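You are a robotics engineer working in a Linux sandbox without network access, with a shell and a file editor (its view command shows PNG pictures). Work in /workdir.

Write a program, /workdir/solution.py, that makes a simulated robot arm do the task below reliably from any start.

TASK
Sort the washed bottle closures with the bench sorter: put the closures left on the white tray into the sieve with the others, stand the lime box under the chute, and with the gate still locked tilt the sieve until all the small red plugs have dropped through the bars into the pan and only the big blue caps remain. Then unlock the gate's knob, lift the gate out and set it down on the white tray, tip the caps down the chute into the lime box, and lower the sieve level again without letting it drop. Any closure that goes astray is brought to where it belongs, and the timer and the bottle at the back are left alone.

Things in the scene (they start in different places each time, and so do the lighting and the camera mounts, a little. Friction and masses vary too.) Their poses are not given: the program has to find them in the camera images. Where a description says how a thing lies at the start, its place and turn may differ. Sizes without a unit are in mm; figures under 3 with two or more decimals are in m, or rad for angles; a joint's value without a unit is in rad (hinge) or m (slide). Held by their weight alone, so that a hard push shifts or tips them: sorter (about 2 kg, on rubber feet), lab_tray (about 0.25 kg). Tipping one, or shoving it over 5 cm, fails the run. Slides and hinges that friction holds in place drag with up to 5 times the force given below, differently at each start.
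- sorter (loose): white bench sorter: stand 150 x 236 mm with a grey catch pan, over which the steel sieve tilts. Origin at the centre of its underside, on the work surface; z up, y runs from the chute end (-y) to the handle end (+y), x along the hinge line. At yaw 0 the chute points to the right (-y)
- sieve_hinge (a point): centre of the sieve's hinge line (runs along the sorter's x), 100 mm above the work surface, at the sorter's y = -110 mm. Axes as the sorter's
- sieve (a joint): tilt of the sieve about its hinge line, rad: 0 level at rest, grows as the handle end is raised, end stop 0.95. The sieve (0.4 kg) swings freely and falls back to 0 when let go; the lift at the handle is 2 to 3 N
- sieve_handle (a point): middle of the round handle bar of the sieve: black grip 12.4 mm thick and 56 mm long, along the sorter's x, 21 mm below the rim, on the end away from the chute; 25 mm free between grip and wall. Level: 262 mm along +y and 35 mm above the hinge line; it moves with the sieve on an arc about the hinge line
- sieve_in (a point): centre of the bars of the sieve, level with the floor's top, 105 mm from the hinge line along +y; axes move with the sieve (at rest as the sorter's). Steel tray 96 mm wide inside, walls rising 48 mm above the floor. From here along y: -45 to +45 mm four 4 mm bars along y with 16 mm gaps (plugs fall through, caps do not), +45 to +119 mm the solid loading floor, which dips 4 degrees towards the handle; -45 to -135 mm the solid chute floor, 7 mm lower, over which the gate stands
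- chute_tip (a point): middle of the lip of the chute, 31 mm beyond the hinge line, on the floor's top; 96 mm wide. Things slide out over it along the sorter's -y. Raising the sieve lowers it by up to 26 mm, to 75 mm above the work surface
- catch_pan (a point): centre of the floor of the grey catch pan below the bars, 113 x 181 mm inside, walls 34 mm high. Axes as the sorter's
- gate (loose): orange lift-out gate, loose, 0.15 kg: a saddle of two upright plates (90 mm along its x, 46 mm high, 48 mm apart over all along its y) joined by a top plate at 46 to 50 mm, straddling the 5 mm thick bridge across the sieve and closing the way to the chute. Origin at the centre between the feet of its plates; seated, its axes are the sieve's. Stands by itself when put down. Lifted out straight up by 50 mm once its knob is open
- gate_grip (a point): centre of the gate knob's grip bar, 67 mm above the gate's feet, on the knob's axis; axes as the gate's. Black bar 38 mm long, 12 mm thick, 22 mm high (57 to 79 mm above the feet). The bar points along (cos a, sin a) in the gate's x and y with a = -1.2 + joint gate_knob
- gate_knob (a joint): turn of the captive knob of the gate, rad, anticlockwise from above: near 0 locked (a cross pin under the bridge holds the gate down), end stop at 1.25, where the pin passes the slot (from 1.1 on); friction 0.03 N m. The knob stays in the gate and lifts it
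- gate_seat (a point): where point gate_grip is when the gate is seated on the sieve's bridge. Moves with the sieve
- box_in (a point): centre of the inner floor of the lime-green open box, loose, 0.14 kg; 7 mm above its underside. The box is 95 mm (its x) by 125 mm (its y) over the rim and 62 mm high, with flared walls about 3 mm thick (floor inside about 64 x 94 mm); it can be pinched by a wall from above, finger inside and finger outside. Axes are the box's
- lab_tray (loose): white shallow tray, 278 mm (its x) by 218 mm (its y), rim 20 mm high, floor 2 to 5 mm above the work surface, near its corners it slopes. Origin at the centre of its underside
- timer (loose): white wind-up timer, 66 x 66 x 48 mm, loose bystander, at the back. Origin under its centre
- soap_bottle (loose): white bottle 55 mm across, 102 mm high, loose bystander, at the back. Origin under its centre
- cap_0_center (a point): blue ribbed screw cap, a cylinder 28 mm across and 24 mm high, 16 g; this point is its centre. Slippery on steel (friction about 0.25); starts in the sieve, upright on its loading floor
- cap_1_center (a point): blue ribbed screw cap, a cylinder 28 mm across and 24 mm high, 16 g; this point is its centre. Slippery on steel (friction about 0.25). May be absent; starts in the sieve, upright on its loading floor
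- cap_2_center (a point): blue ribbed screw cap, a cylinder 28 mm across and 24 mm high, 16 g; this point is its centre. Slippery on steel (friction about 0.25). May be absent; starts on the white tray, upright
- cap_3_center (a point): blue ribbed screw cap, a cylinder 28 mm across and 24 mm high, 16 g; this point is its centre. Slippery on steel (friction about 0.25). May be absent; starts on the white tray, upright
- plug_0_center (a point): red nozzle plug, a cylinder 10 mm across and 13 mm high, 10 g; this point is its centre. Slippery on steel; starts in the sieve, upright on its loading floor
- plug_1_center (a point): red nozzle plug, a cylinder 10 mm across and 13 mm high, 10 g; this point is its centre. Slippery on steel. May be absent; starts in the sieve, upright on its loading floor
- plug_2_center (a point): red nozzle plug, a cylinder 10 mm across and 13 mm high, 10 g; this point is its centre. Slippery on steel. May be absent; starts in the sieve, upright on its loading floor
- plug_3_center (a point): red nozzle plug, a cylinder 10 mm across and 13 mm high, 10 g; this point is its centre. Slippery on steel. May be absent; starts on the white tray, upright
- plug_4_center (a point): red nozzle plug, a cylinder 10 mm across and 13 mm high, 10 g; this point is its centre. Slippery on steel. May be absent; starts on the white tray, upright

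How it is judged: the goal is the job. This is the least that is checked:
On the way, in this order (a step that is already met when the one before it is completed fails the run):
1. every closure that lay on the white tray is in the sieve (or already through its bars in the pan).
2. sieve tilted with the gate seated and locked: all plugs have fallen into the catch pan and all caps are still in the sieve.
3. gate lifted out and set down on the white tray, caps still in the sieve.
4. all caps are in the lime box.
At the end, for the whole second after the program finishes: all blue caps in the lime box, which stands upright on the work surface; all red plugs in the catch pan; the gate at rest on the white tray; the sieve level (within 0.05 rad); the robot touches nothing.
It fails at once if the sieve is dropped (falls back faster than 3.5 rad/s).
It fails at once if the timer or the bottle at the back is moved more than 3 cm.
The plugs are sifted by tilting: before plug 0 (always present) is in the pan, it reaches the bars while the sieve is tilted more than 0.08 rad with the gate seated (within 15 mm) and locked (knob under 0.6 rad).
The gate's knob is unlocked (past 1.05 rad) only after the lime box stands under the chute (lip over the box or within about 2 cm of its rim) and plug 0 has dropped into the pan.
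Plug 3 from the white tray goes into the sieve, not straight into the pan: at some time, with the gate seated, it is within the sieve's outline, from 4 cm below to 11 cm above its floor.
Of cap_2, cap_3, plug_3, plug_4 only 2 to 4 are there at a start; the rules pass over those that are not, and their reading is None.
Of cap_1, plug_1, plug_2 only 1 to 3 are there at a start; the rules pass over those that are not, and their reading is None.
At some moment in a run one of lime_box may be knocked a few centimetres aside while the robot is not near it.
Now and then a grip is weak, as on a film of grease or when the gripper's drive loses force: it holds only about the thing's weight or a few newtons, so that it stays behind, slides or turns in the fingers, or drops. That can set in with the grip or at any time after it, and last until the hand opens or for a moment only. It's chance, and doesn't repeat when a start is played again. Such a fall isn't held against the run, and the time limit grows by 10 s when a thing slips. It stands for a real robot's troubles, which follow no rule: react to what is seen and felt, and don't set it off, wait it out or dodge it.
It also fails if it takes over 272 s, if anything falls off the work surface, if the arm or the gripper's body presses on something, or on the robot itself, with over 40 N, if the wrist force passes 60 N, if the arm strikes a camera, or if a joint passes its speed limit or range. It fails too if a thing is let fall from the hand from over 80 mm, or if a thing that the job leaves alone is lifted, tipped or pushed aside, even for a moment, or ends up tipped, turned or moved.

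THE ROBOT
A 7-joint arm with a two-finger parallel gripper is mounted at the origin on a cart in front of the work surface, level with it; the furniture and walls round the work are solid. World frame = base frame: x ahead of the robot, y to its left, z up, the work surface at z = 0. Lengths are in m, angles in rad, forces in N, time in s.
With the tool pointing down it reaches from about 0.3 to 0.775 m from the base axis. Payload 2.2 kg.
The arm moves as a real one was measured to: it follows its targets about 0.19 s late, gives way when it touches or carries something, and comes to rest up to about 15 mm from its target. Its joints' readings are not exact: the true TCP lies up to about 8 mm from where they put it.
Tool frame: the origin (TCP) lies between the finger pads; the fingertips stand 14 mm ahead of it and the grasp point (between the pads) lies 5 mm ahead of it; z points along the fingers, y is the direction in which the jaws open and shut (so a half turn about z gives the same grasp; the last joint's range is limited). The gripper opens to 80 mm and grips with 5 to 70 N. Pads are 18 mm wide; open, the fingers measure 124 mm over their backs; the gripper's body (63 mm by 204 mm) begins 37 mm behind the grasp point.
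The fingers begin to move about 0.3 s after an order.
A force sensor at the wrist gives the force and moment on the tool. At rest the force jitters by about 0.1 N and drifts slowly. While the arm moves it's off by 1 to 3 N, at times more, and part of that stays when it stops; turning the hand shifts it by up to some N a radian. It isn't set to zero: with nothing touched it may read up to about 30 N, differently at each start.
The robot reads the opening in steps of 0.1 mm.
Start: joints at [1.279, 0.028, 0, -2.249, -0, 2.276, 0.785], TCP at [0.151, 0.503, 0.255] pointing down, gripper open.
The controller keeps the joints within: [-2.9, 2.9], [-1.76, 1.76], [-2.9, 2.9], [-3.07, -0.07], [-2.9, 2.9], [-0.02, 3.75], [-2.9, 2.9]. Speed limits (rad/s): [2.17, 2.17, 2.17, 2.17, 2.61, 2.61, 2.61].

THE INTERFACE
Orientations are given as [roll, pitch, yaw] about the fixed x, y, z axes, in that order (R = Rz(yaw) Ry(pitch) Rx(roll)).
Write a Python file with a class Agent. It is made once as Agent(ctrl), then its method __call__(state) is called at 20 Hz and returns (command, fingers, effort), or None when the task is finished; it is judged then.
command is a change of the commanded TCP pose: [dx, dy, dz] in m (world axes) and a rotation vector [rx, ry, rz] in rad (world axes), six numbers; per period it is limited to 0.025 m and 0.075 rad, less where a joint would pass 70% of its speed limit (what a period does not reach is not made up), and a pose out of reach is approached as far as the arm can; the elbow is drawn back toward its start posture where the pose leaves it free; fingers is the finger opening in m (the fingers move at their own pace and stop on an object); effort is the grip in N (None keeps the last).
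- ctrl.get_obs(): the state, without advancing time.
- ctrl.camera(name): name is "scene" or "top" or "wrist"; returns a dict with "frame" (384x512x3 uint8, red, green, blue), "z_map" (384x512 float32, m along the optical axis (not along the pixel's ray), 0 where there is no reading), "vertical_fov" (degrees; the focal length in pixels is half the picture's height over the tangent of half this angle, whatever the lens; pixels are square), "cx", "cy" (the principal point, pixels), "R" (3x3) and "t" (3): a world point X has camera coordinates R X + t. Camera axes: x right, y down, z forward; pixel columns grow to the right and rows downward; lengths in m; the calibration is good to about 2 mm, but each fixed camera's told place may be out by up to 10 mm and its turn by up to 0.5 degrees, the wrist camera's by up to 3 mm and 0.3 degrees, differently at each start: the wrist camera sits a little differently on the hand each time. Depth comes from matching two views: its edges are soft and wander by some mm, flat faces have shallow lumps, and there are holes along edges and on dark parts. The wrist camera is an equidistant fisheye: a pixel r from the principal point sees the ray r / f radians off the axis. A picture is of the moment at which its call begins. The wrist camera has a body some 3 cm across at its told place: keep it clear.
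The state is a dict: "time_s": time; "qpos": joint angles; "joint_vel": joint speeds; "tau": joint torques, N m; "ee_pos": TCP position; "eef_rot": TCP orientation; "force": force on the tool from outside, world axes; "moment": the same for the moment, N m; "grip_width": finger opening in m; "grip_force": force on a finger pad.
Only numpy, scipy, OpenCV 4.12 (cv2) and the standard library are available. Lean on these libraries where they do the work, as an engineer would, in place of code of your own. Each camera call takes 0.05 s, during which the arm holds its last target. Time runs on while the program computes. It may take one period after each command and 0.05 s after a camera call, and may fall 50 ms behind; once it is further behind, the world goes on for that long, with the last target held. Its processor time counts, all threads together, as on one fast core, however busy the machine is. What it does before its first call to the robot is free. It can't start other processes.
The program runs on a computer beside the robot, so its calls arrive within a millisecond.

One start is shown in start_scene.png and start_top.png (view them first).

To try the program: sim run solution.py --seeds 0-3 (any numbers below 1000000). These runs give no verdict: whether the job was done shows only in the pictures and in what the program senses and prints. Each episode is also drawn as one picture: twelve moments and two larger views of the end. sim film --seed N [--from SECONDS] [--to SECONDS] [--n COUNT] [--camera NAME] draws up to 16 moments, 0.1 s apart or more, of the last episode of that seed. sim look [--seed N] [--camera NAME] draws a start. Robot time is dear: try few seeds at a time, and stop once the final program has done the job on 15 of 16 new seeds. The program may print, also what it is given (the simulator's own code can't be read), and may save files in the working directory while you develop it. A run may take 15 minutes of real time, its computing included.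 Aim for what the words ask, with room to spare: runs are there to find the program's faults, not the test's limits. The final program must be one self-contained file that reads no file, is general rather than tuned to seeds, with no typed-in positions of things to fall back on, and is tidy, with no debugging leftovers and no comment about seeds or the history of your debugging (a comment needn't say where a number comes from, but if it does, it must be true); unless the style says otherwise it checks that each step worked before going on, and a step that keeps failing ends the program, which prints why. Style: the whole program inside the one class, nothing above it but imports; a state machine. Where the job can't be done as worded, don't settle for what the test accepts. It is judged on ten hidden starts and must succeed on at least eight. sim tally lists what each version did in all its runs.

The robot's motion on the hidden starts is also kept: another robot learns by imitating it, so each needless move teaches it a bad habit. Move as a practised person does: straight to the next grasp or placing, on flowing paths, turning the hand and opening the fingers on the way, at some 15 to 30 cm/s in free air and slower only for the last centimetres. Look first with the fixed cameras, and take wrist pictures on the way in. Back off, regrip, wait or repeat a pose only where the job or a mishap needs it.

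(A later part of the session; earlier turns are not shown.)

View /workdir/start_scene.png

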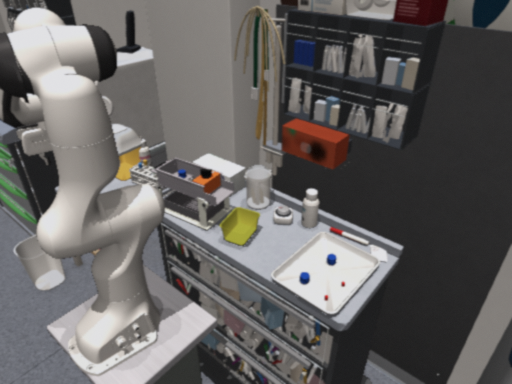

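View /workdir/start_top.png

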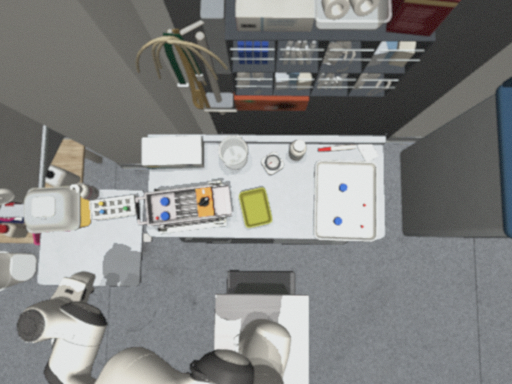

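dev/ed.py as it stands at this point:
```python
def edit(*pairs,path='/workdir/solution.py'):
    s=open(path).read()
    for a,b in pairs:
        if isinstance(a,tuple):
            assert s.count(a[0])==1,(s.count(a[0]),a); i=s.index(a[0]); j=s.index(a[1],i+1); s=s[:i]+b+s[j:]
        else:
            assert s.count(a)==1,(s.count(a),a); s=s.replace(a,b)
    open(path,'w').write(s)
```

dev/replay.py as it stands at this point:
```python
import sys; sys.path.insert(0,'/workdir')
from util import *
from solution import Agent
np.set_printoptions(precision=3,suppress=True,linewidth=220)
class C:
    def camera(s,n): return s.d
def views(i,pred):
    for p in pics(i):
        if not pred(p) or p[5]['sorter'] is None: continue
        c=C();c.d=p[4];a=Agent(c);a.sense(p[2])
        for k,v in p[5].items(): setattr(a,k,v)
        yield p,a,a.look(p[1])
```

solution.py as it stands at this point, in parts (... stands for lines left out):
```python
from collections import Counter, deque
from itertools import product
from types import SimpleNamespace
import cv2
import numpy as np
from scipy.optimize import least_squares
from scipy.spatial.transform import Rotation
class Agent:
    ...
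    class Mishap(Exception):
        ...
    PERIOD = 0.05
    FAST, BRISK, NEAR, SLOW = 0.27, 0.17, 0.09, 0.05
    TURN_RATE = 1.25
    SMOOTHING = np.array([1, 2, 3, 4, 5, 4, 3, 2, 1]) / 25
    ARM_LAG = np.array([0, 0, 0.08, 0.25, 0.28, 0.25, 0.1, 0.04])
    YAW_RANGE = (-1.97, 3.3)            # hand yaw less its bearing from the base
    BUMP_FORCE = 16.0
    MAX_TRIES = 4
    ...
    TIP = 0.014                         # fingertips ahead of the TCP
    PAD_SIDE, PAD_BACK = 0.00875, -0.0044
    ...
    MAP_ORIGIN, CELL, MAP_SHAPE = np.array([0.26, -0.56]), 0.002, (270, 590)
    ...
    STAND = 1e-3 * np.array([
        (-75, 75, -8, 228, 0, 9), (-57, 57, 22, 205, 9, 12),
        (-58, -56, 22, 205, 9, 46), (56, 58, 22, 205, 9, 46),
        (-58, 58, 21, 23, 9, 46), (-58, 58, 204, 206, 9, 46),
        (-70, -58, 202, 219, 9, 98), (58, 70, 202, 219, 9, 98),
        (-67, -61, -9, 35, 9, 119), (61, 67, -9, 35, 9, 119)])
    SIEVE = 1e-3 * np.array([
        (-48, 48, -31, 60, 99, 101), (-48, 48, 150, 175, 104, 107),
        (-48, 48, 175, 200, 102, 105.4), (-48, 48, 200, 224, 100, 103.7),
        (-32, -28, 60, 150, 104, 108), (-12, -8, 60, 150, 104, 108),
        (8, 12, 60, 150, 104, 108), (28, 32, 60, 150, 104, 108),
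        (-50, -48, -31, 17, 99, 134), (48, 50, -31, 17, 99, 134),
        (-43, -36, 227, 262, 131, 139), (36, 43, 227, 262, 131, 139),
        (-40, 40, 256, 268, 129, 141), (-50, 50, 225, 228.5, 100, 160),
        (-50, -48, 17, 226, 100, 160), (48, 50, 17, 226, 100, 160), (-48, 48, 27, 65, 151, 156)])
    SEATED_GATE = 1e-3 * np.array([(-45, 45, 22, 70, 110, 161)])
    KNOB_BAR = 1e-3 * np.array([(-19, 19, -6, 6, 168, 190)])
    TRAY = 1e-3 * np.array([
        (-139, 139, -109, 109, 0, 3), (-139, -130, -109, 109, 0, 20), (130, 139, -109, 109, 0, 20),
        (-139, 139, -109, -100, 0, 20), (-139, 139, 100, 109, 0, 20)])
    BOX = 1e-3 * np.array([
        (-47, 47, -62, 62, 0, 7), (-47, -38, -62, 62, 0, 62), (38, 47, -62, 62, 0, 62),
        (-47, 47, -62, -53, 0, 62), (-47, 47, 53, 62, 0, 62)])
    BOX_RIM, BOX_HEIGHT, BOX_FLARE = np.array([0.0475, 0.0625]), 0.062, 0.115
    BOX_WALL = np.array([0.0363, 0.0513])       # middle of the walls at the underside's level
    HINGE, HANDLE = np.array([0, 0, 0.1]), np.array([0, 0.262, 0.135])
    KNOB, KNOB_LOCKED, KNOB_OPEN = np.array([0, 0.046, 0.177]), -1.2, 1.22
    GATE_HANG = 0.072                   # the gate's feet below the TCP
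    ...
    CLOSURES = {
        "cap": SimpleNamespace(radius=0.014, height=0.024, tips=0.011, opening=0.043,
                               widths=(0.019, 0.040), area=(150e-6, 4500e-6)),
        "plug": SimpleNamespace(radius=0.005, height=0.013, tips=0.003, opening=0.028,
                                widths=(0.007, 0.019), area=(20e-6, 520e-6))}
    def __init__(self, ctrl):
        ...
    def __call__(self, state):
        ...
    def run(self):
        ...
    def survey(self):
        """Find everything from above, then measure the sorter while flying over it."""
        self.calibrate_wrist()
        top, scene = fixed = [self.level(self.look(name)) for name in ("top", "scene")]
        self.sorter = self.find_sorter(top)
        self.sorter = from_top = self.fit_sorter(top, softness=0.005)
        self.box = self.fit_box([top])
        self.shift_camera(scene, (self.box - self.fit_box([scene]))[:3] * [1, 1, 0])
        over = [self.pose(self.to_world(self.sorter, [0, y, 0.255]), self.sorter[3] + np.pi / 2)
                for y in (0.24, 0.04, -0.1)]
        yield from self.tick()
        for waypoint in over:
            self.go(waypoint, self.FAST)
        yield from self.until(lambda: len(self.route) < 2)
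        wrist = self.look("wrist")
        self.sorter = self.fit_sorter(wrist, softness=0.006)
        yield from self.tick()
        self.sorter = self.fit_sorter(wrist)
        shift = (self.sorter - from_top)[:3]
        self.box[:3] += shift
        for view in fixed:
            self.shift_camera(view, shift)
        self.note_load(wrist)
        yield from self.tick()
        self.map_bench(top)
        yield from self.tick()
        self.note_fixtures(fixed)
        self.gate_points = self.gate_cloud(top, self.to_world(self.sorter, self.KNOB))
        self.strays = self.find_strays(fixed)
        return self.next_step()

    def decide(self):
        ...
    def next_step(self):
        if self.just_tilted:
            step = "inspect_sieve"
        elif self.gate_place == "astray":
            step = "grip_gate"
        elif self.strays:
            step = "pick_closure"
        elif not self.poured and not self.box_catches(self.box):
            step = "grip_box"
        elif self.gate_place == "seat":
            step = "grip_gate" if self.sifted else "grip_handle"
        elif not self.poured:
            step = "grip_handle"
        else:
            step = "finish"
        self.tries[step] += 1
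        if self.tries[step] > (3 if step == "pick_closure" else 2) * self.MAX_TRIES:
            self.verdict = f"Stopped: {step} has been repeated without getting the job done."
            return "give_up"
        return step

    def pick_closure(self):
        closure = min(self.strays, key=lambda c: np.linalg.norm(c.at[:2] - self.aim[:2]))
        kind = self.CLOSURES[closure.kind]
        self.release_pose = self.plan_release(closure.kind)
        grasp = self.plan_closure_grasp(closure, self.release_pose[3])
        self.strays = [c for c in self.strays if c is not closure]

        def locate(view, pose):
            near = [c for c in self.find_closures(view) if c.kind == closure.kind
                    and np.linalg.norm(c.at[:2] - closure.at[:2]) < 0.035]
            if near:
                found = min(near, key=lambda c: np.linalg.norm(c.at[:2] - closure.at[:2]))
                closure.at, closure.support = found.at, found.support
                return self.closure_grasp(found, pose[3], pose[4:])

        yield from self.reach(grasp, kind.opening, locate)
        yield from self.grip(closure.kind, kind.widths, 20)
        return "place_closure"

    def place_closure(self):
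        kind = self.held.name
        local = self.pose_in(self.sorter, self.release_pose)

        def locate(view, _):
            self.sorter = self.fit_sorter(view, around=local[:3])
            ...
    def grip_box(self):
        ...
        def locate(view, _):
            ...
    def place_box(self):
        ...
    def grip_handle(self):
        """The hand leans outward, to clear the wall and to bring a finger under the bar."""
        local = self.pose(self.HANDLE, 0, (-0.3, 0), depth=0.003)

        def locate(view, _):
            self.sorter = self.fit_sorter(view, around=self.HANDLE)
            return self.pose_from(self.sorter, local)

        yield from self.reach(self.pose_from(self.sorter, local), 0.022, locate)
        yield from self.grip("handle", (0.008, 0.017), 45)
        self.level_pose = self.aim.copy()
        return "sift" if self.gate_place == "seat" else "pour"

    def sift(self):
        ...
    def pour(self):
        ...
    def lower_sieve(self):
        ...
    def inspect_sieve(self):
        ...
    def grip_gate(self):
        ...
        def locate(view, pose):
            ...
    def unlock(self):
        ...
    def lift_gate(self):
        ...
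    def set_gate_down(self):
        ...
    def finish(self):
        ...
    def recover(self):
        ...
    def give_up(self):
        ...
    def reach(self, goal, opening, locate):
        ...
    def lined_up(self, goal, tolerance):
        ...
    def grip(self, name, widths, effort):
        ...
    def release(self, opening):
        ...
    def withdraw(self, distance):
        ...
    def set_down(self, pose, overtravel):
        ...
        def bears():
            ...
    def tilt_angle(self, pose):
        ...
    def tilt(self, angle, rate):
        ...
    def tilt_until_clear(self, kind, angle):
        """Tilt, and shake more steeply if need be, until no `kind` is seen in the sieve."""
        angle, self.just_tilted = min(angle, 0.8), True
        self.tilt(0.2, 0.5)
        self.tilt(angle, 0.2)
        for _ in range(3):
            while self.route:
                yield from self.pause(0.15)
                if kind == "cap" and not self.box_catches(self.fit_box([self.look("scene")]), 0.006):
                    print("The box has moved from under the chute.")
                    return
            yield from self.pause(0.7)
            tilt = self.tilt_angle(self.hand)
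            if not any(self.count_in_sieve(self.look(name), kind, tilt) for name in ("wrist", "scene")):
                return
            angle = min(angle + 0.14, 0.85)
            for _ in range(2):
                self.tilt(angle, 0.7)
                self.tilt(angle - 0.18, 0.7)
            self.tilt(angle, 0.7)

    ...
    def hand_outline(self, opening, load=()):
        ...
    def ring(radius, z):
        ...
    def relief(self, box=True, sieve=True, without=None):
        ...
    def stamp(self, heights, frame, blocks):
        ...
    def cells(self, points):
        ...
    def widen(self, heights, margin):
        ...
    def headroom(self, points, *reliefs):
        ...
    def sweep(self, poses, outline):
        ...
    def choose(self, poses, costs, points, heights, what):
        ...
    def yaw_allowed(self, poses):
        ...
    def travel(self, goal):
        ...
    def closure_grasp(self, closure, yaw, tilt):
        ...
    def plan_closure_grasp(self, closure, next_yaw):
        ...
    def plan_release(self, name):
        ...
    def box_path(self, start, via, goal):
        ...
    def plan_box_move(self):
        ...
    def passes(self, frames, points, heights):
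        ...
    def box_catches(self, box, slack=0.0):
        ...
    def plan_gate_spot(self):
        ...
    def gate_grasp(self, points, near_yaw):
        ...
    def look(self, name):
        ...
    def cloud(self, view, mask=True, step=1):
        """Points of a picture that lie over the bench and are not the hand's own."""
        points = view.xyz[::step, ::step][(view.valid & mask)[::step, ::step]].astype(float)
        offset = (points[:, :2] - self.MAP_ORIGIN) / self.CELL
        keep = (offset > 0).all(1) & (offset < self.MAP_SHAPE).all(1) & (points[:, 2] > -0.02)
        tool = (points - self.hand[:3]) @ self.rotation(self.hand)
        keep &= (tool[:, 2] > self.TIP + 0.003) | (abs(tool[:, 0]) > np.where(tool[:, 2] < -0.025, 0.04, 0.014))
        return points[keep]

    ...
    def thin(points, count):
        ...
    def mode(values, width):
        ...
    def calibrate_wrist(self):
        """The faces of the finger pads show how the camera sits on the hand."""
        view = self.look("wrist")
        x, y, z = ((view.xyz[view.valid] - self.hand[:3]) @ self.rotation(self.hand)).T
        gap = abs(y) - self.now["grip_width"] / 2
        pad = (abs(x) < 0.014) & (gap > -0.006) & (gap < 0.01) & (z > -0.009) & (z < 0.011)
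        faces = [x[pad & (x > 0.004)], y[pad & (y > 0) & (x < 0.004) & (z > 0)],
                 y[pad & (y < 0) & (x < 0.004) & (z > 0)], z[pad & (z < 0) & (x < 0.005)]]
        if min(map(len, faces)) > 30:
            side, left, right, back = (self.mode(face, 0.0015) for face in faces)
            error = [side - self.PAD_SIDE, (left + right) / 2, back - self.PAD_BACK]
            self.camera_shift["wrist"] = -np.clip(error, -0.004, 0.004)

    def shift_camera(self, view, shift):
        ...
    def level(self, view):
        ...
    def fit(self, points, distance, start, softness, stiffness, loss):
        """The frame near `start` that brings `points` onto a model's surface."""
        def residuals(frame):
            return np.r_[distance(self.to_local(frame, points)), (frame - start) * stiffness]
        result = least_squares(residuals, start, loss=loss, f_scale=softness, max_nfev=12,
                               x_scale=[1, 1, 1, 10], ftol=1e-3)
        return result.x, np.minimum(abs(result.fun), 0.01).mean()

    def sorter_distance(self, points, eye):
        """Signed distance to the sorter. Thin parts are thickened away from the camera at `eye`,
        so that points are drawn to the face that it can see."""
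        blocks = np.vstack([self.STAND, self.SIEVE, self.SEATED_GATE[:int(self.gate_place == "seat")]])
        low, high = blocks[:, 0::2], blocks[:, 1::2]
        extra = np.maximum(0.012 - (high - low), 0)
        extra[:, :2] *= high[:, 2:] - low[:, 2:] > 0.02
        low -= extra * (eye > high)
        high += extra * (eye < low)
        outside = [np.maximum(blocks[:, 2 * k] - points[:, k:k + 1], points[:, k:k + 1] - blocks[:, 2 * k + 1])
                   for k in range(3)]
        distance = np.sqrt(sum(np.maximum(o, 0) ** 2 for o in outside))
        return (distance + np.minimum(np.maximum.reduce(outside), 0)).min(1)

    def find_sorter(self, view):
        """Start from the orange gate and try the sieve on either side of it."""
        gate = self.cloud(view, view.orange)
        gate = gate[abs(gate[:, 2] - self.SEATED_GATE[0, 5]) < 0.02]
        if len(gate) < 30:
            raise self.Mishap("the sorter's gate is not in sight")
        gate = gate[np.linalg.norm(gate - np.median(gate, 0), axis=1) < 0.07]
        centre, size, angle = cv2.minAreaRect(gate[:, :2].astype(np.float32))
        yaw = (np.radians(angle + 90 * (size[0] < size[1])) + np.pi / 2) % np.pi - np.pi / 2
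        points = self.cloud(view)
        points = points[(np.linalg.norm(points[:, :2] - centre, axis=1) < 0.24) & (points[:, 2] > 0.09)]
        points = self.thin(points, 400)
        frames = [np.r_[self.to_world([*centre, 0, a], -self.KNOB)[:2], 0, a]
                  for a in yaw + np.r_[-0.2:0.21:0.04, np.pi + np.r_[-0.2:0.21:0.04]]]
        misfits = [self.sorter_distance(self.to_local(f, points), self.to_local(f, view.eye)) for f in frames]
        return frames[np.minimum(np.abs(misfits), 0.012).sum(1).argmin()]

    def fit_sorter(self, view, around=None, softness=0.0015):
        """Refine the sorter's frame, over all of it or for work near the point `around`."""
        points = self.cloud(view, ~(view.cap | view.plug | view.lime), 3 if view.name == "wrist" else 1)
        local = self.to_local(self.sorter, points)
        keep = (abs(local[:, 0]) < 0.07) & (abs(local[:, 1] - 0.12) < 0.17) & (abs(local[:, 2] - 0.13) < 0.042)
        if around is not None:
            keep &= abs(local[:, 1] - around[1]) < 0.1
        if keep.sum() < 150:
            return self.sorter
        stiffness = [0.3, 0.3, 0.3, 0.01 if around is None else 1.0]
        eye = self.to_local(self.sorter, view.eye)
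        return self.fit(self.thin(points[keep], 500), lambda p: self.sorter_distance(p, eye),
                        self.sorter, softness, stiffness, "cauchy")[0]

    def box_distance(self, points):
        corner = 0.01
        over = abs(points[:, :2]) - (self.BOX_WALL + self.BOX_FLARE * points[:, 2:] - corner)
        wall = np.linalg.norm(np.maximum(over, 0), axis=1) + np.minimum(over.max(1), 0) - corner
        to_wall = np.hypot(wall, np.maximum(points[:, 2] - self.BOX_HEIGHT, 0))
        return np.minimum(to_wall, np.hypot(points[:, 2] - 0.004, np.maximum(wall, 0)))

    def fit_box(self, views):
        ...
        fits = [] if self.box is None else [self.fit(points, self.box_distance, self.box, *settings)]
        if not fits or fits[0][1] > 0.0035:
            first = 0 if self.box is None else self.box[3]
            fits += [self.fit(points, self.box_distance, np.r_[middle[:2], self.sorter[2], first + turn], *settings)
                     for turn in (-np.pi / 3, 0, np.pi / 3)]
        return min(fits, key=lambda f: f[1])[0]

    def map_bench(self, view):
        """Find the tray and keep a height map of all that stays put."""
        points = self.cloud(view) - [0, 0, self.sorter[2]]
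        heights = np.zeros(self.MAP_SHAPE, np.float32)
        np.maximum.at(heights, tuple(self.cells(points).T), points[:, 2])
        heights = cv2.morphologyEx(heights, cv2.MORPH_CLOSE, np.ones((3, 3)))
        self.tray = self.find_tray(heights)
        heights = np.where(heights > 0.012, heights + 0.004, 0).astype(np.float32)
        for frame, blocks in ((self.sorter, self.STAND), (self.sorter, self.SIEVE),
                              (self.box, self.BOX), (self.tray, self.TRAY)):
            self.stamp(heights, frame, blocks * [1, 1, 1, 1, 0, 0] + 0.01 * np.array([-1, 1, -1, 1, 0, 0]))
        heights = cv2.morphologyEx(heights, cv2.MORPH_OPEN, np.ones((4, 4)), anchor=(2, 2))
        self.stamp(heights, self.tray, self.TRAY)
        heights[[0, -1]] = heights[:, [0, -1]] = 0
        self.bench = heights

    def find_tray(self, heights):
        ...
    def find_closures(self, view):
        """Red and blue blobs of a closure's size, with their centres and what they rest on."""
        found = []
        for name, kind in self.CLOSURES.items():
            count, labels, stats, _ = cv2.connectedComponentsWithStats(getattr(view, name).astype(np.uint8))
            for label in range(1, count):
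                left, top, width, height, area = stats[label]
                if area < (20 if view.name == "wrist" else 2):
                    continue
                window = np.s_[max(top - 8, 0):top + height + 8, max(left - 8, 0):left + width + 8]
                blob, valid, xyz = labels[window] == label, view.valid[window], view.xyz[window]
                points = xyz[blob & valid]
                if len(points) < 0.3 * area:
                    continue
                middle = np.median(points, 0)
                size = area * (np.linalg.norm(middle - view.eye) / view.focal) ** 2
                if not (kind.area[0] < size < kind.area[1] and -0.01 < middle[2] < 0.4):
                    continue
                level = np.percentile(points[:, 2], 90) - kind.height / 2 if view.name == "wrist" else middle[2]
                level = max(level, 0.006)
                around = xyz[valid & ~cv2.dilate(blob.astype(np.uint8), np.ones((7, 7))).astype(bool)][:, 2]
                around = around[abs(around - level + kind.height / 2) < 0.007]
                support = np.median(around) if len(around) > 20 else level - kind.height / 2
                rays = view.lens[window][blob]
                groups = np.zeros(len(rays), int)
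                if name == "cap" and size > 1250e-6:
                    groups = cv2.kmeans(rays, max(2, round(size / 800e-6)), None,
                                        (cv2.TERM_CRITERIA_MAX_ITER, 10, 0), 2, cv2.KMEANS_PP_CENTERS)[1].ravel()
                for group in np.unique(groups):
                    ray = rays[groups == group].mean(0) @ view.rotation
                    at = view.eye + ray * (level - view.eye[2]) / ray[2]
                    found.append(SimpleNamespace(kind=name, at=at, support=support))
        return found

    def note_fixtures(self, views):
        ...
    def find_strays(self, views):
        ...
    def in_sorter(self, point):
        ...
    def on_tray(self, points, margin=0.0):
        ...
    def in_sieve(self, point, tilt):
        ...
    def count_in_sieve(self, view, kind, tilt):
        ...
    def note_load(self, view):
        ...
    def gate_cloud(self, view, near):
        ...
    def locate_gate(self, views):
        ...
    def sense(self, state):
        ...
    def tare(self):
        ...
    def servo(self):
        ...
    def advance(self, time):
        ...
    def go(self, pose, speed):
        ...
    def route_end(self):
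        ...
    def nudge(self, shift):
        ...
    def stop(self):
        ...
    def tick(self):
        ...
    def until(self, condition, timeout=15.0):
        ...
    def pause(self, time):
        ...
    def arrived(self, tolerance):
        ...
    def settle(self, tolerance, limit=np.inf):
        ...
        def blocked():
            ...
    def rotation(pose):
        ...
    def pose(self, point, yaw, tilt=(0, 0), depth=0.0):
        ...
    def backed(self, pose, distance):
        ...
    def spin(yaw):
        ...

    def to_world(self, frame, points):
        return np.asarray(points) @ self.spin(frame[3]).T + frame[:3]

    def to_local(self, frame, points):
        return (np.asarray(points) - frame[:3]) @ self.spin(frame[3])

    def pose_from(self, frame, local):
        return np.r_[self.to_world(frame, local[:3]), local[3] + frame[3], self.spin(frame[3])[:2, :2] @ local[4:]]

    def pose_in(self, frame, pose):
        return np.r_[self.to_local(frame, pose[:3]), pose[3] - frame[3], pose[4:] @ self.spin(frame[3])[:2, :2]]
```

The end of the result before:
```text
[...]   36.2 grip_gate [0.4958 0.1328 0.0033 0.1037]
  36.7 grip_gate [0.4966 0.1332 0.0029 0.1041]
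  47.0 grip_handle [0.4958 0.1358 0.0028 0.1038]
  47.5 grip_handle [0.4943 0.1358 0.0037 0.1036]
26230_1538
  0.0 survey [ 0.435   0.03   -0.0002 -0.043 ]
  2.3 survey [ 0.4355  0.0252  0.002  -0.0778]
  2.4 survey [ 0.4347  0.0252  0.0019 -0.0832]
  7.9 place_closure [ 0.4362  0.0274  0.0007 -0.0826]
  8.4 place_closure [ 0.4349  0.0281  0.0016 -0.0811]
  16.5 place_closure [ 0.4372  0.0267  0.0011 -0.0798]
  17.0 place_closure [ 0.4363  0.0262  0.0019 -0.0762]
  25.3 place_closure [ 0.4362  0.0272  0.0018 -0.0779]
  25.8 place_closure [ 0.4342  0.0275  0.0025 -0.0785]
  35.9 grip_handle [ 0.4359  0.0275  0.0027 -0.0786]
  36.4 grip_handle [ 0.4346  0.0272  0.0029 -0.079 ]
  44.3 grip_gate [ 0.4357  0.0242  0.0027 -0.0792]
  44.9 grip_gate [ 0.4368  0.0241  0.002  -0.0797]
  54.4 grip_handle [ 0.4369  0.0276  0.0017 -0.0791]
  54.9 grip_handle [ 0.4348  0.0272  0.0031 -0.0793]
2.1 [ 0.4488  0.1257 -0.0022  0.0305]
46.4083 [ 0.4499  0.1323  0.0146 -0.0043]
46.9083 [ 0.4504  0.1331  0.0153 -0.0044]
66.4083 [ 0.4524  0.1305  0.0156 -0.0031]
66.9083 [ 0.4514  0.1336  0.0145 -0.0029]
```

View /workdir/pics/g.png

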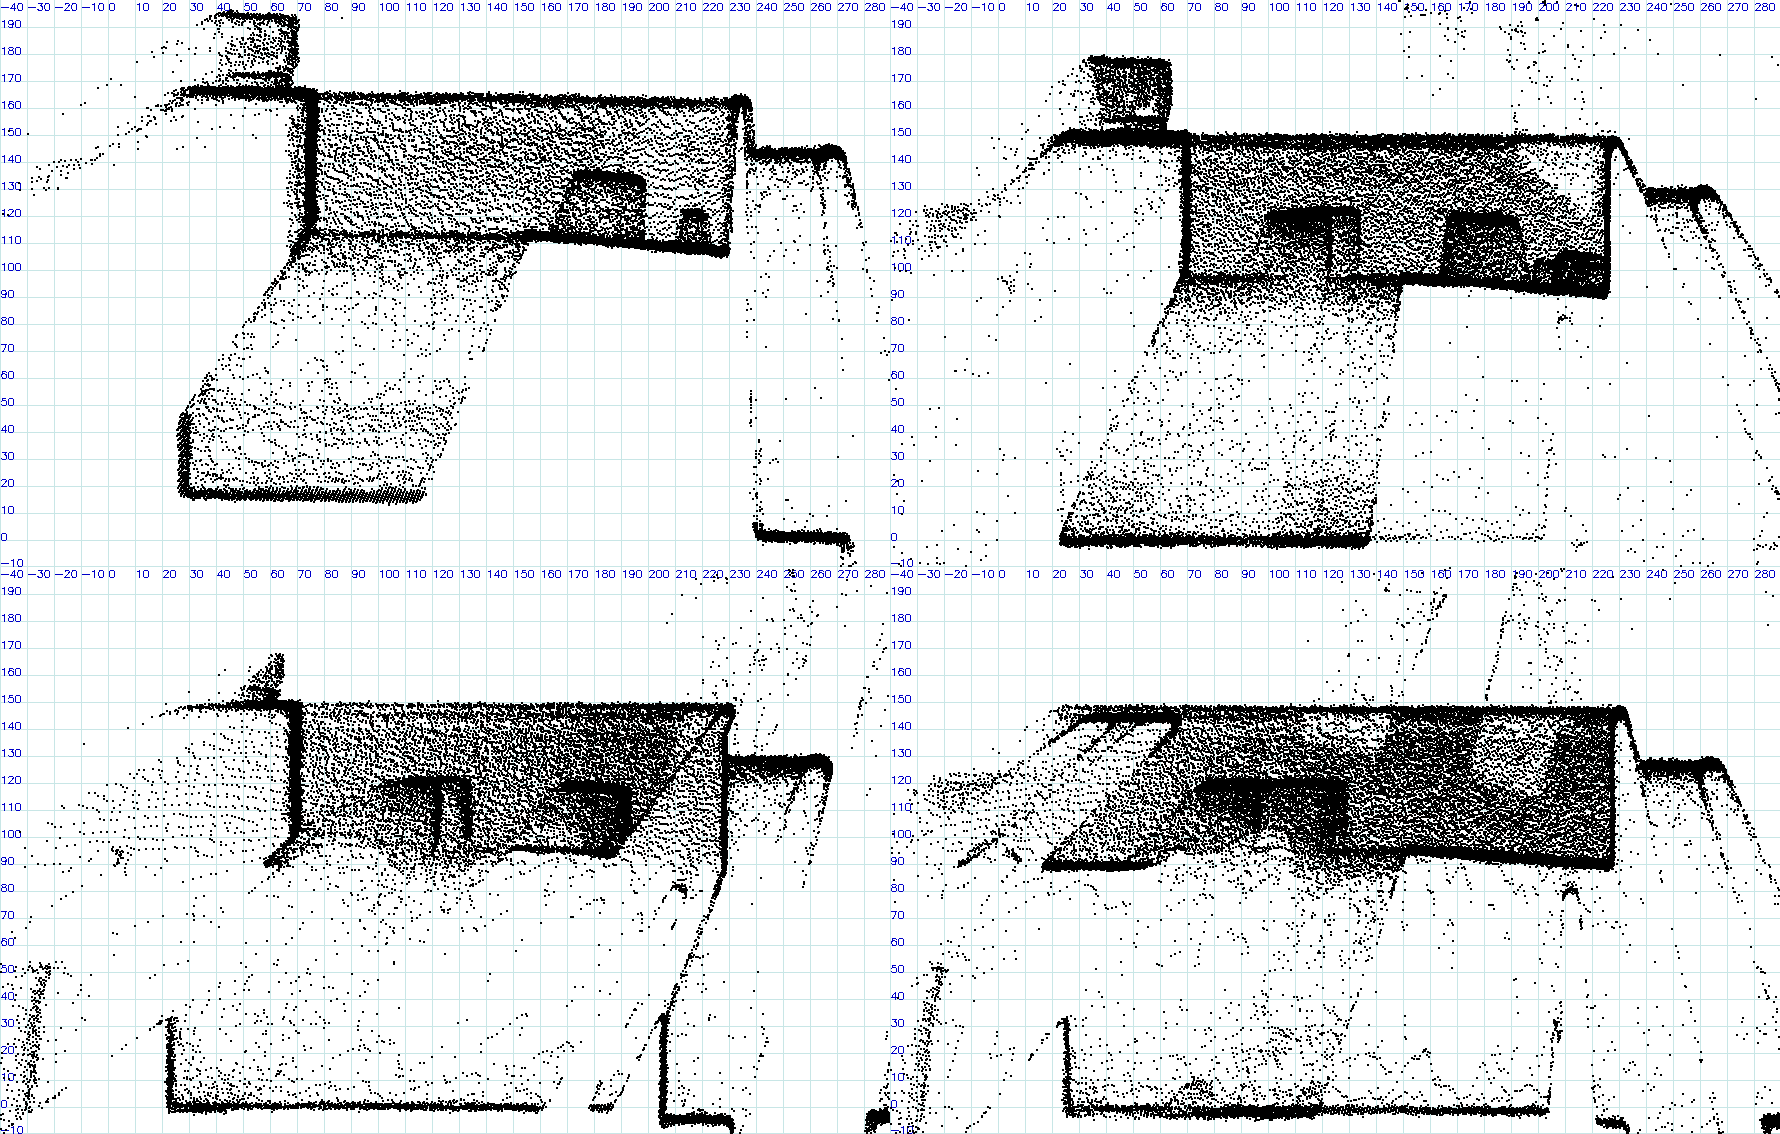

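```bash
cd /workdir/dev; python3 - <<'E'
from ed import edit
edit(
(('    def sorter_distance','    def find_sorter'),'''    def sieve_faces(self, frame, eye):
        """Low and high corners of those faces of the sieve that look towards `eye`."""
        eye = self.to_local(frame, eye)
        blocks = np.vstack([self.SIEVE[:-1], self.SEATED_GATE]) if self.gate_place == "seat" else self.SIEVE
        faces = []
        for block, axis in product(blocks.reshape(-1, 3, 2), range(3)):
            face = block.copy()
            face[axis] = np.clip(eye[axis], *block[axis])
            if face[axis, 0] != eye[axis] and np.sort(np.ptp(face, axis=1))[1:].prod() > 180e-6:
                faces.append(face)
        return np.array(faces)

    @staticmethod
    def face_distance(points, faces):
        gaps = (points[:, k:k + 1] - np.clip(points[:, k:k + 1], *faces[:, k].T) for k in range(3))
        return np.sqrt(sum(gap ** 2 for gap in gaps).min(1))

'''),
('''[self.sorter_distance(self.to_local(f, points), self.to_local(f, view.eye)) for f in frames]
        return frames[np.minimum(np.abs(misfits), 0.012)''','''[self.face_distance(self.to_local(f, points), self.sieve_faces(f, view.eye)) for f in frames]
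        return frames[np.minimum(misfits, 0.012)'''),
(('        keep = (abs(local[:, 0]) < 0.07)','    def box_distance'),'''        keep = (abs(local[:, 0]) < 0.055 + 3 * softness) & (abs(local[:, 2] - 0.13) < 0.03 + 2 * softness)
        keep &= abs(local[:, 1] - 0.12) < 0.17 if around is None else abs(local[:, 1] - around[1]) < 0.1
        if keep.sum() < 150:
            return self.sorter
        faces = self.sieve_faces(self.sorter, view.eye)
        stiffness = [0.1, 0.1, 0.1, 0.003 if around is None else 1.0]
        return self.fit(self.thin(points[keep], 450), lambda p: self.face_distance(p, faces),
                        self.sorter, softness, stiffness, "cauchy")[0]

'''),
('''        self.sorter = self.fit_sorter(wrist, softness=0.006)
        yield from self.tick()
        self.sorter = self.fit_sorter(wrist)
''','''        for softness in (0.01, 0.004, 0.0015):
            self.sorter = self.fit_sorter(wrist, softness=softness)
            yield from self.tick()
'''),
('''                level = np.percentile(points[:, 2], 90) - kind.height / 2 if view.name == "wrist" else middle[2]
                level = max(level, 0.006)
''','''                level = middle[2]
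                if view.name == "wrist":
                    level = min(np.percentile(points[:, 2], 90) - kind.height / 2, level)
                level = max(level, 0.006)
'''),
)
E
cat > basin.py <<'E'
from replay import *
import time
np.set_printoptions(precision=1)
rng=np.random.default_rng(0);K=np.array([1e3,1e3,1e3,1e3])
for i in sys.argv[1:]:
  for p,a,v in views(i,lambda p:p[1]=='wrist' and p[3]=='survey'):
    s0=a.sorter.copy();R=[];t=time.process_time()
    for k in range(25):
        a.sorter=s0+(rng.uniform(-1,1,4)*[.016,.016,.008,.06] if k else 0)
        for s in(.01,.004,.0015): a.sorter=a.fit_sorter(v,softness=s)
        R.append(a.sorter)
    R=np.array(R);ref=np.median(R,0);print(i,'ref',ref*K,'init off',(s0-ref)*K,'max dev',abs(R-ref).max(0)*K,'bad',(abs(R-ref)>[.002,.002,.002,.012]).any(1).sum(),'ms',(time.process_time()-t)/75*1e3)
  for p,a,v in views(i,lambda p:p[1]=='wrist' and p[3] in('place_closure','grip_handle','grip_gate')):
    ar={'place_closure':[0,.16,0],'grip_handle':a.HANDLE,'grip_gate':a.KNOB}[p[3]];R=[]
    for k in range(5):
        a.sorter=ref+rng.uniform(-1,1,4)*[.005,.005,.005,.005];R.append(a.fit_sorter(v,around=ar))
    R=np.array(R);print('    ',p[3],(np.median(R,0)-ref)*K,np.ptp(R,axis=0)*K)
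  for p,a,v in views(i,lambda p:p[1]=='wrist' and p[3] in('sift','pour')):
    x,y,z=((v.xyz[v.valid]-a.hand[:3])@a.rotation(a.hand)).T;m=(x>.012)&(x<.034)&(abs(y)<.003)&(abs(z)<.025);print('   bar',m.sum(),np.median(z[m])*1e3+6)
E
OPENBLAS_NUM_THREADS=1 python3 basin.py 26230_1534 26230_1532 26230_1533 26230_1538;  OPENBLAS_NUM_THREADS=1 python3 off.py | grep "wrist" | cut -c1-160
```

```text
26230_1534 ref [450.1 131.    2.5  -1.4] init off [-1.3 -5.3 -4.7 31.9] max dev [0.4 0.1 0.1 2.5] bad 0 ms 8.722737760000001
     place_closure [ 0.6  0.  -0.6 -0.6] [0.6 0.1 0.2 5. ]
     place_closure [-1.3  1.2  0.2 -1.1] [0.7 0.1 0.3 4.3]
     place_closure [ 0.9 -0.3 -1.  -1. ] [0.8 0.1 0.4 4.8]
     place_closure [-0.3  1.  -0.2  2.2] [1.5 0.4 0.1 8.4]
     place_closure [ 2.1  0.8 -1.  -0.2] [0.5 0.3 0.3 4. ]
     place_closure [ 0.6  1.8 -0.6 -0.6] [0.3 0.1 0.3 2.2]
     place_closure [ 1.6  0.7 -0.2 -0.7] [0.7 0.2 0.2 5.2]
     place_closure [ 0.1  1.4  0.1 -1.1] [0.2 0.2 0.3 1. ]
     grip_handle [1.5 2.  1.1 2.6] [1.6 0.1 0.3 8.4]
     grip_handle [-0.5  1.9  1.   0.4] [1.5 0.1 0.2 7.7]
     grip_gate [ 1.  -1.4  0.7 -0.9] [0.3 1.6 0.8 5.3]
     grip_gate [ 2.2 -0.6  0.5  0.9] [0.3 0.1 0.5 6.3]
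     grip_gate [ 1.5  0.4  0.2 -4.4] [0.3 0.2 0.4 9.7]
     grip_handle [ 1.2  2.4  0.  -2.6] [1.  0.4 0.2 5. ]
     grip_handle [-0.5  2.   0.9 -0.7] [1.1 0.1 0.2 5.5]
   bar 824 14.86951217580386
26230_1532 ref [460.6  79.9   2.2 -51.8] init off [ 5.1  6.6 -0.7  5.9] max dev [0.5 0.2 0.1 3.8] bad 0 ms 8.231994626666665
     place_closure [ 1.9  0.9 -1.4  1.6] [0.7 0.2 0.3 4.9]
     place_closure [ 0.5  1.8 -0.3  3.4] [0.3 0.2 0.4 1.8]
     place_closure [ 0.6  1.5 -0.6  1. ] [0.7 0.2 0.3 5.5]
     place_closure [-1.   1.7  0.4  3.2] [0.4 0.1 0.2 3. ]
     grip_handle [-0.1  1.9  0.8 -0.5] [0.9 0.1 0.2 4.5]
     grip_handle [-1.2  1.7  1.4 -0.2] [0.7 0.2 0.2 3.5]
     grip_gate [ 0.7 -1.9  1.4  4. ] [0.7 6.1 1.  4.6]
     grip_gate [ 1.8 -1.3  0.2  0.3] [0.2 0.1 0.2 3.4]
     grip_gate [ 1.5  0.2  0.3 -1.5] [ 0.8  0.2  0.1 12. ]
     grip_handle [ 1.2  2.  -0.1  1.1] [1.6 0.1 0.2 8.1]
     grip_handle [-1.2  1.7  1.2 -0.9] [0.5 0.2 0.2 2.4]
     grip_handle [ 0.   1.9  0.5 -0.6] [1.2 0.2 0.1 5.5]
     grip_handle [-1.2  1.7  1.3 -0.7] [1.1 0.2 0.1 5.8]
   bar 851 4.685226098547192
   bar 840 2.7637769279741766
26230_1533 ref [494.6 133.4   2.8 103. ] init off [-6.9  8.5 -0.4 39.9] max dev [0.6 0.2 0.1 3.2] bad 0 ms 8.657415986666663
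     place_closure [ 0.6  1.2 -1.  -1.8] [0.7 0.2 0.2 4.2]
     place_closure [ 0.3  2.3 -0.4  2.7] [0.5 0.2 0.2 2.7]
     place_closure [ 1.3  1.  -1.3 -1.2] [0.8 0.2 0.1 6.4]
     place_closure [ 0.7  2.4 -0.6  1.7] [0.4 0.  0.2 2.1]
     grip_handle [0.5 2.5 0.7 0.1] [1.1 0.2 0.1 6.2]
     grip_handle [-0.3  2.4  1.3  0.8] [1.2 0.1 0.4 6.4]
     grip_gate [ 1.  -0.1  0.5 -1.9] [0.2 1.7 0.1 2.3]
     grip_gate [ 2.1 -0.3  0.1  0.5] [0.4 0.1 0.8 4.2]
     grip_gate [ 1.4  0.6  0.5 -2.9] [0.1 0.1 0.8 8. ]
     grip_handle [ 1.   2.7  0.1 -0.2] [0.6 0.2 0.1 3.6]
     grip_handle [-0.4  2.4  0.9  0.1] [0.9 0.1 0.1 4.8]
   bar 925 4.350180589719753
   bar 931 3.232998588332603
26230_1538 ref [434.8  25.1   1.8 -82.3] init off [ 0.2  4.9 -2.  39.2] max dev [0.4 0.1 0.1 2.9] bad 0 ms 8.310547879999994
     place_closure [ 1.7  1.9 -0.9  1.7] [0.7 0.2 0.3 4.9]
     place_closure [-0.   2.1  0.   0.8] [0.6 0.5 0.2 3.7]
     place_closure [ 2.   1.8 -1.1  0.6] [0.7 0.3 0.6 4.9]
     place_closure [ 1.1  2.4 -0.2  3.3] [0.4 0.3 0.3 2.7]
     place_closure [ 1.1  2.2 -0.2  2.5] [0.9 0.3 0.2 7.2]
     place_closure [-1.   2.   0.5  1.9] [0.5 0.2 0.3 3.2]
     grip_handle [1.  2.5 0.8 2.7] [1.7 0.2 0.1 9.1]
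     grip_handle [-1.3  2.2  1.3 -1.8] [1.6 0.2 0.7 7.6]
     grip_gate [ 0.6 -1.5  0.7 -0.2] [0.5 1.8 0.9 5.2]
     grip_gate [ 1.4 -1.   0.2 -2.7] [0.2 0.1 0.1 2.8]
     grip_gate [1.4 0.2 0.4 1.6] [0.2 0.1 0.2 8.5]
     grip_handle [ 1.7  2.7 -0.   1.2] [1.1 0.  0.1 5.4]
     grip_handle [-0.2  2.   1.4  2.5] [1.2 0.3 0.2 5.7]
   bar 898 4.28086058627598
   bar 880 3.8013325651647585
0 wrist [0.9021 2.2469 0.0166] sorter [0.4561 0.124  0.     0.0662] [array([0.4585, 0.1234, 0.0011, 0.0935]), array([0.4679, 0.1191, 0.0034, 0.0901])] 
1 wrist [ 2.3186 -0.1106 -0.861 ] sorter [ 0.4654  0.087   0.     -0.0591] [array([ 0.4676,  0.0875,  0.0017, -0.0428]), array([ 0.4559,  0.0965,  0.0018, -0.02
2 wrist [-0.4528 -0.0235  0.6444] sorter [0.4479 0.1262 0.     0.0127] [array([ 0.4483,  0.127 , -0.0021,  0.0266]), array([ 0.4471,  0.1414, -0.0006,  0.0267])
3 wrist [ 0.9434 -0.8365  0.9059] sorter [ 0.4391  0.0584  0.     -0.013 ] [array([0.4416, 0.0595, 0.0004, 0.0027]), array([0.4367, 0.0589, 0.0016, 0.0248])] 
4 wrist [ 0.0361 -0.8286  1.3511] sorter [0.4912 0.1227 0.     0.1161] [array([ 0.4918,  0.1236, -0.0008,  0.1175]), array([0.49  , 0.1364, 0.0022, 0.1072])] 
5 wrist [-0.4148  0.1341 -2.8691] sorter [0.4852 0.1413 0.     0.0994] [array([0.4875, 0.1433, 0.0022, 0.129 ]), array([ 0.4818,  0.1412, -0.0002,  0.1276])] 
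6 wrist [-1.5535 -0.4864 -2.4708] sorter [ 0.4353  0.0295  0.     -0.0388] [array([ 0.4352,  0.0317, -0.0006, -0.0582]), array([ 0.4326,  0.0341,  0.0011, -0.05
7 wrist [ 0.1306  1.168  -0.2082] sorter [0.4469 0.0438 0.     0.0416] [array([0.4468, 0.0453, 0.0001, 0.0443]), array([0.4394, 0.0449, 0.0002, 0.0404])]
```

```bash
cd /workdir/dev; python3 - <<'E'
from ed import edit
edit(
('''            self.sorter = self.fit_sorter(view, around=self.HANDLE)
''','''            if self.box_moved():
                raise self.Mishap("the box has moved from under the chute")
            self.sorter = self.fit_sorter(view, around=self.HANDLE)
'''),
('''        self.level_pose = self.aim.copy()
''','''        if not self.bar_is_deep(self.look("wrist")):
            yield from self.release(0.022)
            raise self.Mishap("the handle is held by the fingertips only")
        self.level_pose = self.aim.copy()
'''),
('''kind == "cap" and not self.box_catches(self.fit_box([self.look("scene")]), 0.006):''','''kind == "cap" and self.box_moved():'''),
('''    def map_bench''','''    def box_moved(self):
        return not self.box_catches(self.fit_box([self.look("scene")]), slack=0.006)

    def bar_is_deep(self, view):
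        """Whether the handle bar, where it sticks out beside the pads, lies well between them."""
        x, y, z = self.to_tool(view.xyz[view.valid]).T
        top = z[(x > 0.012) & (x < 0.034) & (abs(y) < 0.003) & (abs(z) < 0.025)]
        return len(top) > 30 and np.median(top) < 0.003

    def map_bench'''),
('((view.xyz[view.valid] - self.hand[:3]) @ self.rotation(self.hand)).T','self.to_tool(view.xyz[view.valid]).T'),
('tool = (points - self.hand[:3]) @ self.rotation(self.hand)','tool = self.to_tool(points)'),
('''    def pose_from(''','''    def to_tool(self, points):
        return (points - self.hand[:3]) @ self.rotation(self.hand)

    def pose_from('''),
('self.pose(self.HANDLE, 0, (-0.3, 0), depth=0.003)','self.pose(self.HANDLE, 0, (-0.3, 0), depth=0.002)'),
)
E
cd ..; rm -r data/2*; sim run dev/run.py --seeds 3 | grep -v drawn; sim run dev/run.py --seeds 6-9 | grep -v drawn
```

```text
seed 3: ran (95.3 s, 0.05 s of it while the program computed)
  peaks (forces smoothed over 0.04 s; joint_speed as a share of its limit): {'wrist_N': 17.36, 'joint_speed': 0.52}
  printed:
    LOG 26612_1749
    24.6 s, place_closure: the cap slipped out of the fingers
    71.8 s, grip_gate: the fingers landed on something
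    Done: the sieve is empty and level, the gate is on the tray, and no closure is seen astray.
    survey@0.0 pick_closure@2.4 place_closure@5.8 pick_closure@10.3 place_closure@14.7 pick_closure@19.3 place_closure@24.0 recover@24.6 pick_closure@26.3 place_closure@28.8 pick_closure@33.5 place_closure@38.5 grip_box@43.3 place_box@47.0 grip_handle@49.6 sift@53.3 lower_sieve@56.1 inspect_sieve@58.4 grip_box@59.6 place_box@62.6 grip_gate@65.8 recover@71.8 grip_gate@74.2 unlock@76.5 lift_gate@78.0 set_gate_down@79.0 grip_handle@82.5 pour@87.3 lower_sieve@90.0 inspect_sieve@92.2 finish@93.1
1 run
seed 6: ran (66.75 s, 0.05 s of it while the program computed)
  peaks (forces smoothed over 0.04 s; joint_speed as a share of its limit): {'wrist_N': 6.52, 'joint_speed': 0.67}
  printed:
    LOG 26911_1794
    Done: the sieve is empty and level, the gate is on the tray, and no closure is seen astray.
    survey@0.0 pick_closure@2.5 place_closure@5.9 pick_closure@10.4 place_closure@15.1 pick_closure@19.9 place_closure@24.6 grip_box@29.4 place_box@33.0 grip_handle@35.7 sift@39.5 lower_sieve@42.2 inspect_sieve@44.5 grip_gate@45.8 unlock@48.1 lift_gate@49.6 set_gate_down@50.6 grip_handle@54.0 pour@58.7 lower_sieve@61.4 inspect_sieve@63.6 finish@64.5
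seed 7: ran (55.5 s)
  peaks (forces smoothed over 0.04 s; joint_speed as a share of its limit): {'wrist_N': 8.79, 'joint_speed': 0.48}
  printed:
    LOG 26911_1795
    Done: the sieve is empty and level, the gate is on the tray, and no closure is seen astray.
    survey@0.0 pick_closure@2.5 place_closure@5.8 pick_closure@10.1 place_closure@14.5 grip_box@18.9 place_box@22.9 grip_handle@25.1 sift@28.9 lower_sieve@31.6 inspect_sieve@34.0 grip_gate@35.2 unlock@37.5 lift_gate@39.0 set_gate_down@40.0 grip_handle@43.2 pour@47.6 lower_sieve@50.2 inspect_sieve@52.5 finish@53.4
seed 8: ran (42.35 s, 0.05 s of it while the program computed)
  peaks (forces smoothed over 0.04 s; joint_speed as a share of its limit): {'wrist_N': 7.4, 'joint_speed': 0.49}
  printed:
    LOG 26912_1796
    37.8 s, grip_box: no free way for the box to the chute
    39.4 s, grip_box: no free way for the box to the chute
    40.4 s, grip_box: no free way for the box to the chute
    41.0 s, grip_box: no free way for the box to the chute
    Stopped: grip_box keeps failing (no free way for the box to the chute).
    survey@0.0 pick_closure@2.5 place_closure@5.8 pick_closure@10.3 place_closure@14.6 pick_closure@19.6 place_closure@24.1 pick_closure@28.6 place_closure@33.0 grip_box@37.8 recover@37.8 grip_box@39.4 recover@39.4 grip_box@40.4 recover@40.4 grip_box@41.0 give_up@41.0
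seed 9: ran (110.55 s)
  peaks (forces smoothed over 0.04 s; joint_speed as a share of its limit): {'wrist_N': 12.11, 'joint_speed': 0.71}
  printed:
    LOG 26912_1797
    46.1 s, grip_handle: the box has moved from under the chute
    Stopped: grip_box has been repeated without getting the job done.
    survey@0.0 pick_closure@2.5 place_closure@6.0 pick_closure@10.3 place_closure@14.6 pick_closure@18.9 place_closure@23.4 pick_closure@28.2 place_closure@33.0 grip_box@37.8 place_box@41.4 grip_handle@44.5 recover@46.1 grip_box@48.5 place_box@52.4 grip_handle@54.5 sift@58.1 lower_sieve@61.0 inspect_sieve@63.1 grip_gate@64.3 unlock@66.8 lift_gate@68.2 set_gate_down@69.2 grip_box@72.5 place_box@76.8 grip_box@78.9 place_box@82.0 grip_box@84.0 place_box@87.2 grip_box@89.3 place_box@92.4 grip_box@94.5 place_box@97.6 grip_box@102.8 place_box@106.0 give_up@108.0
4 run
```

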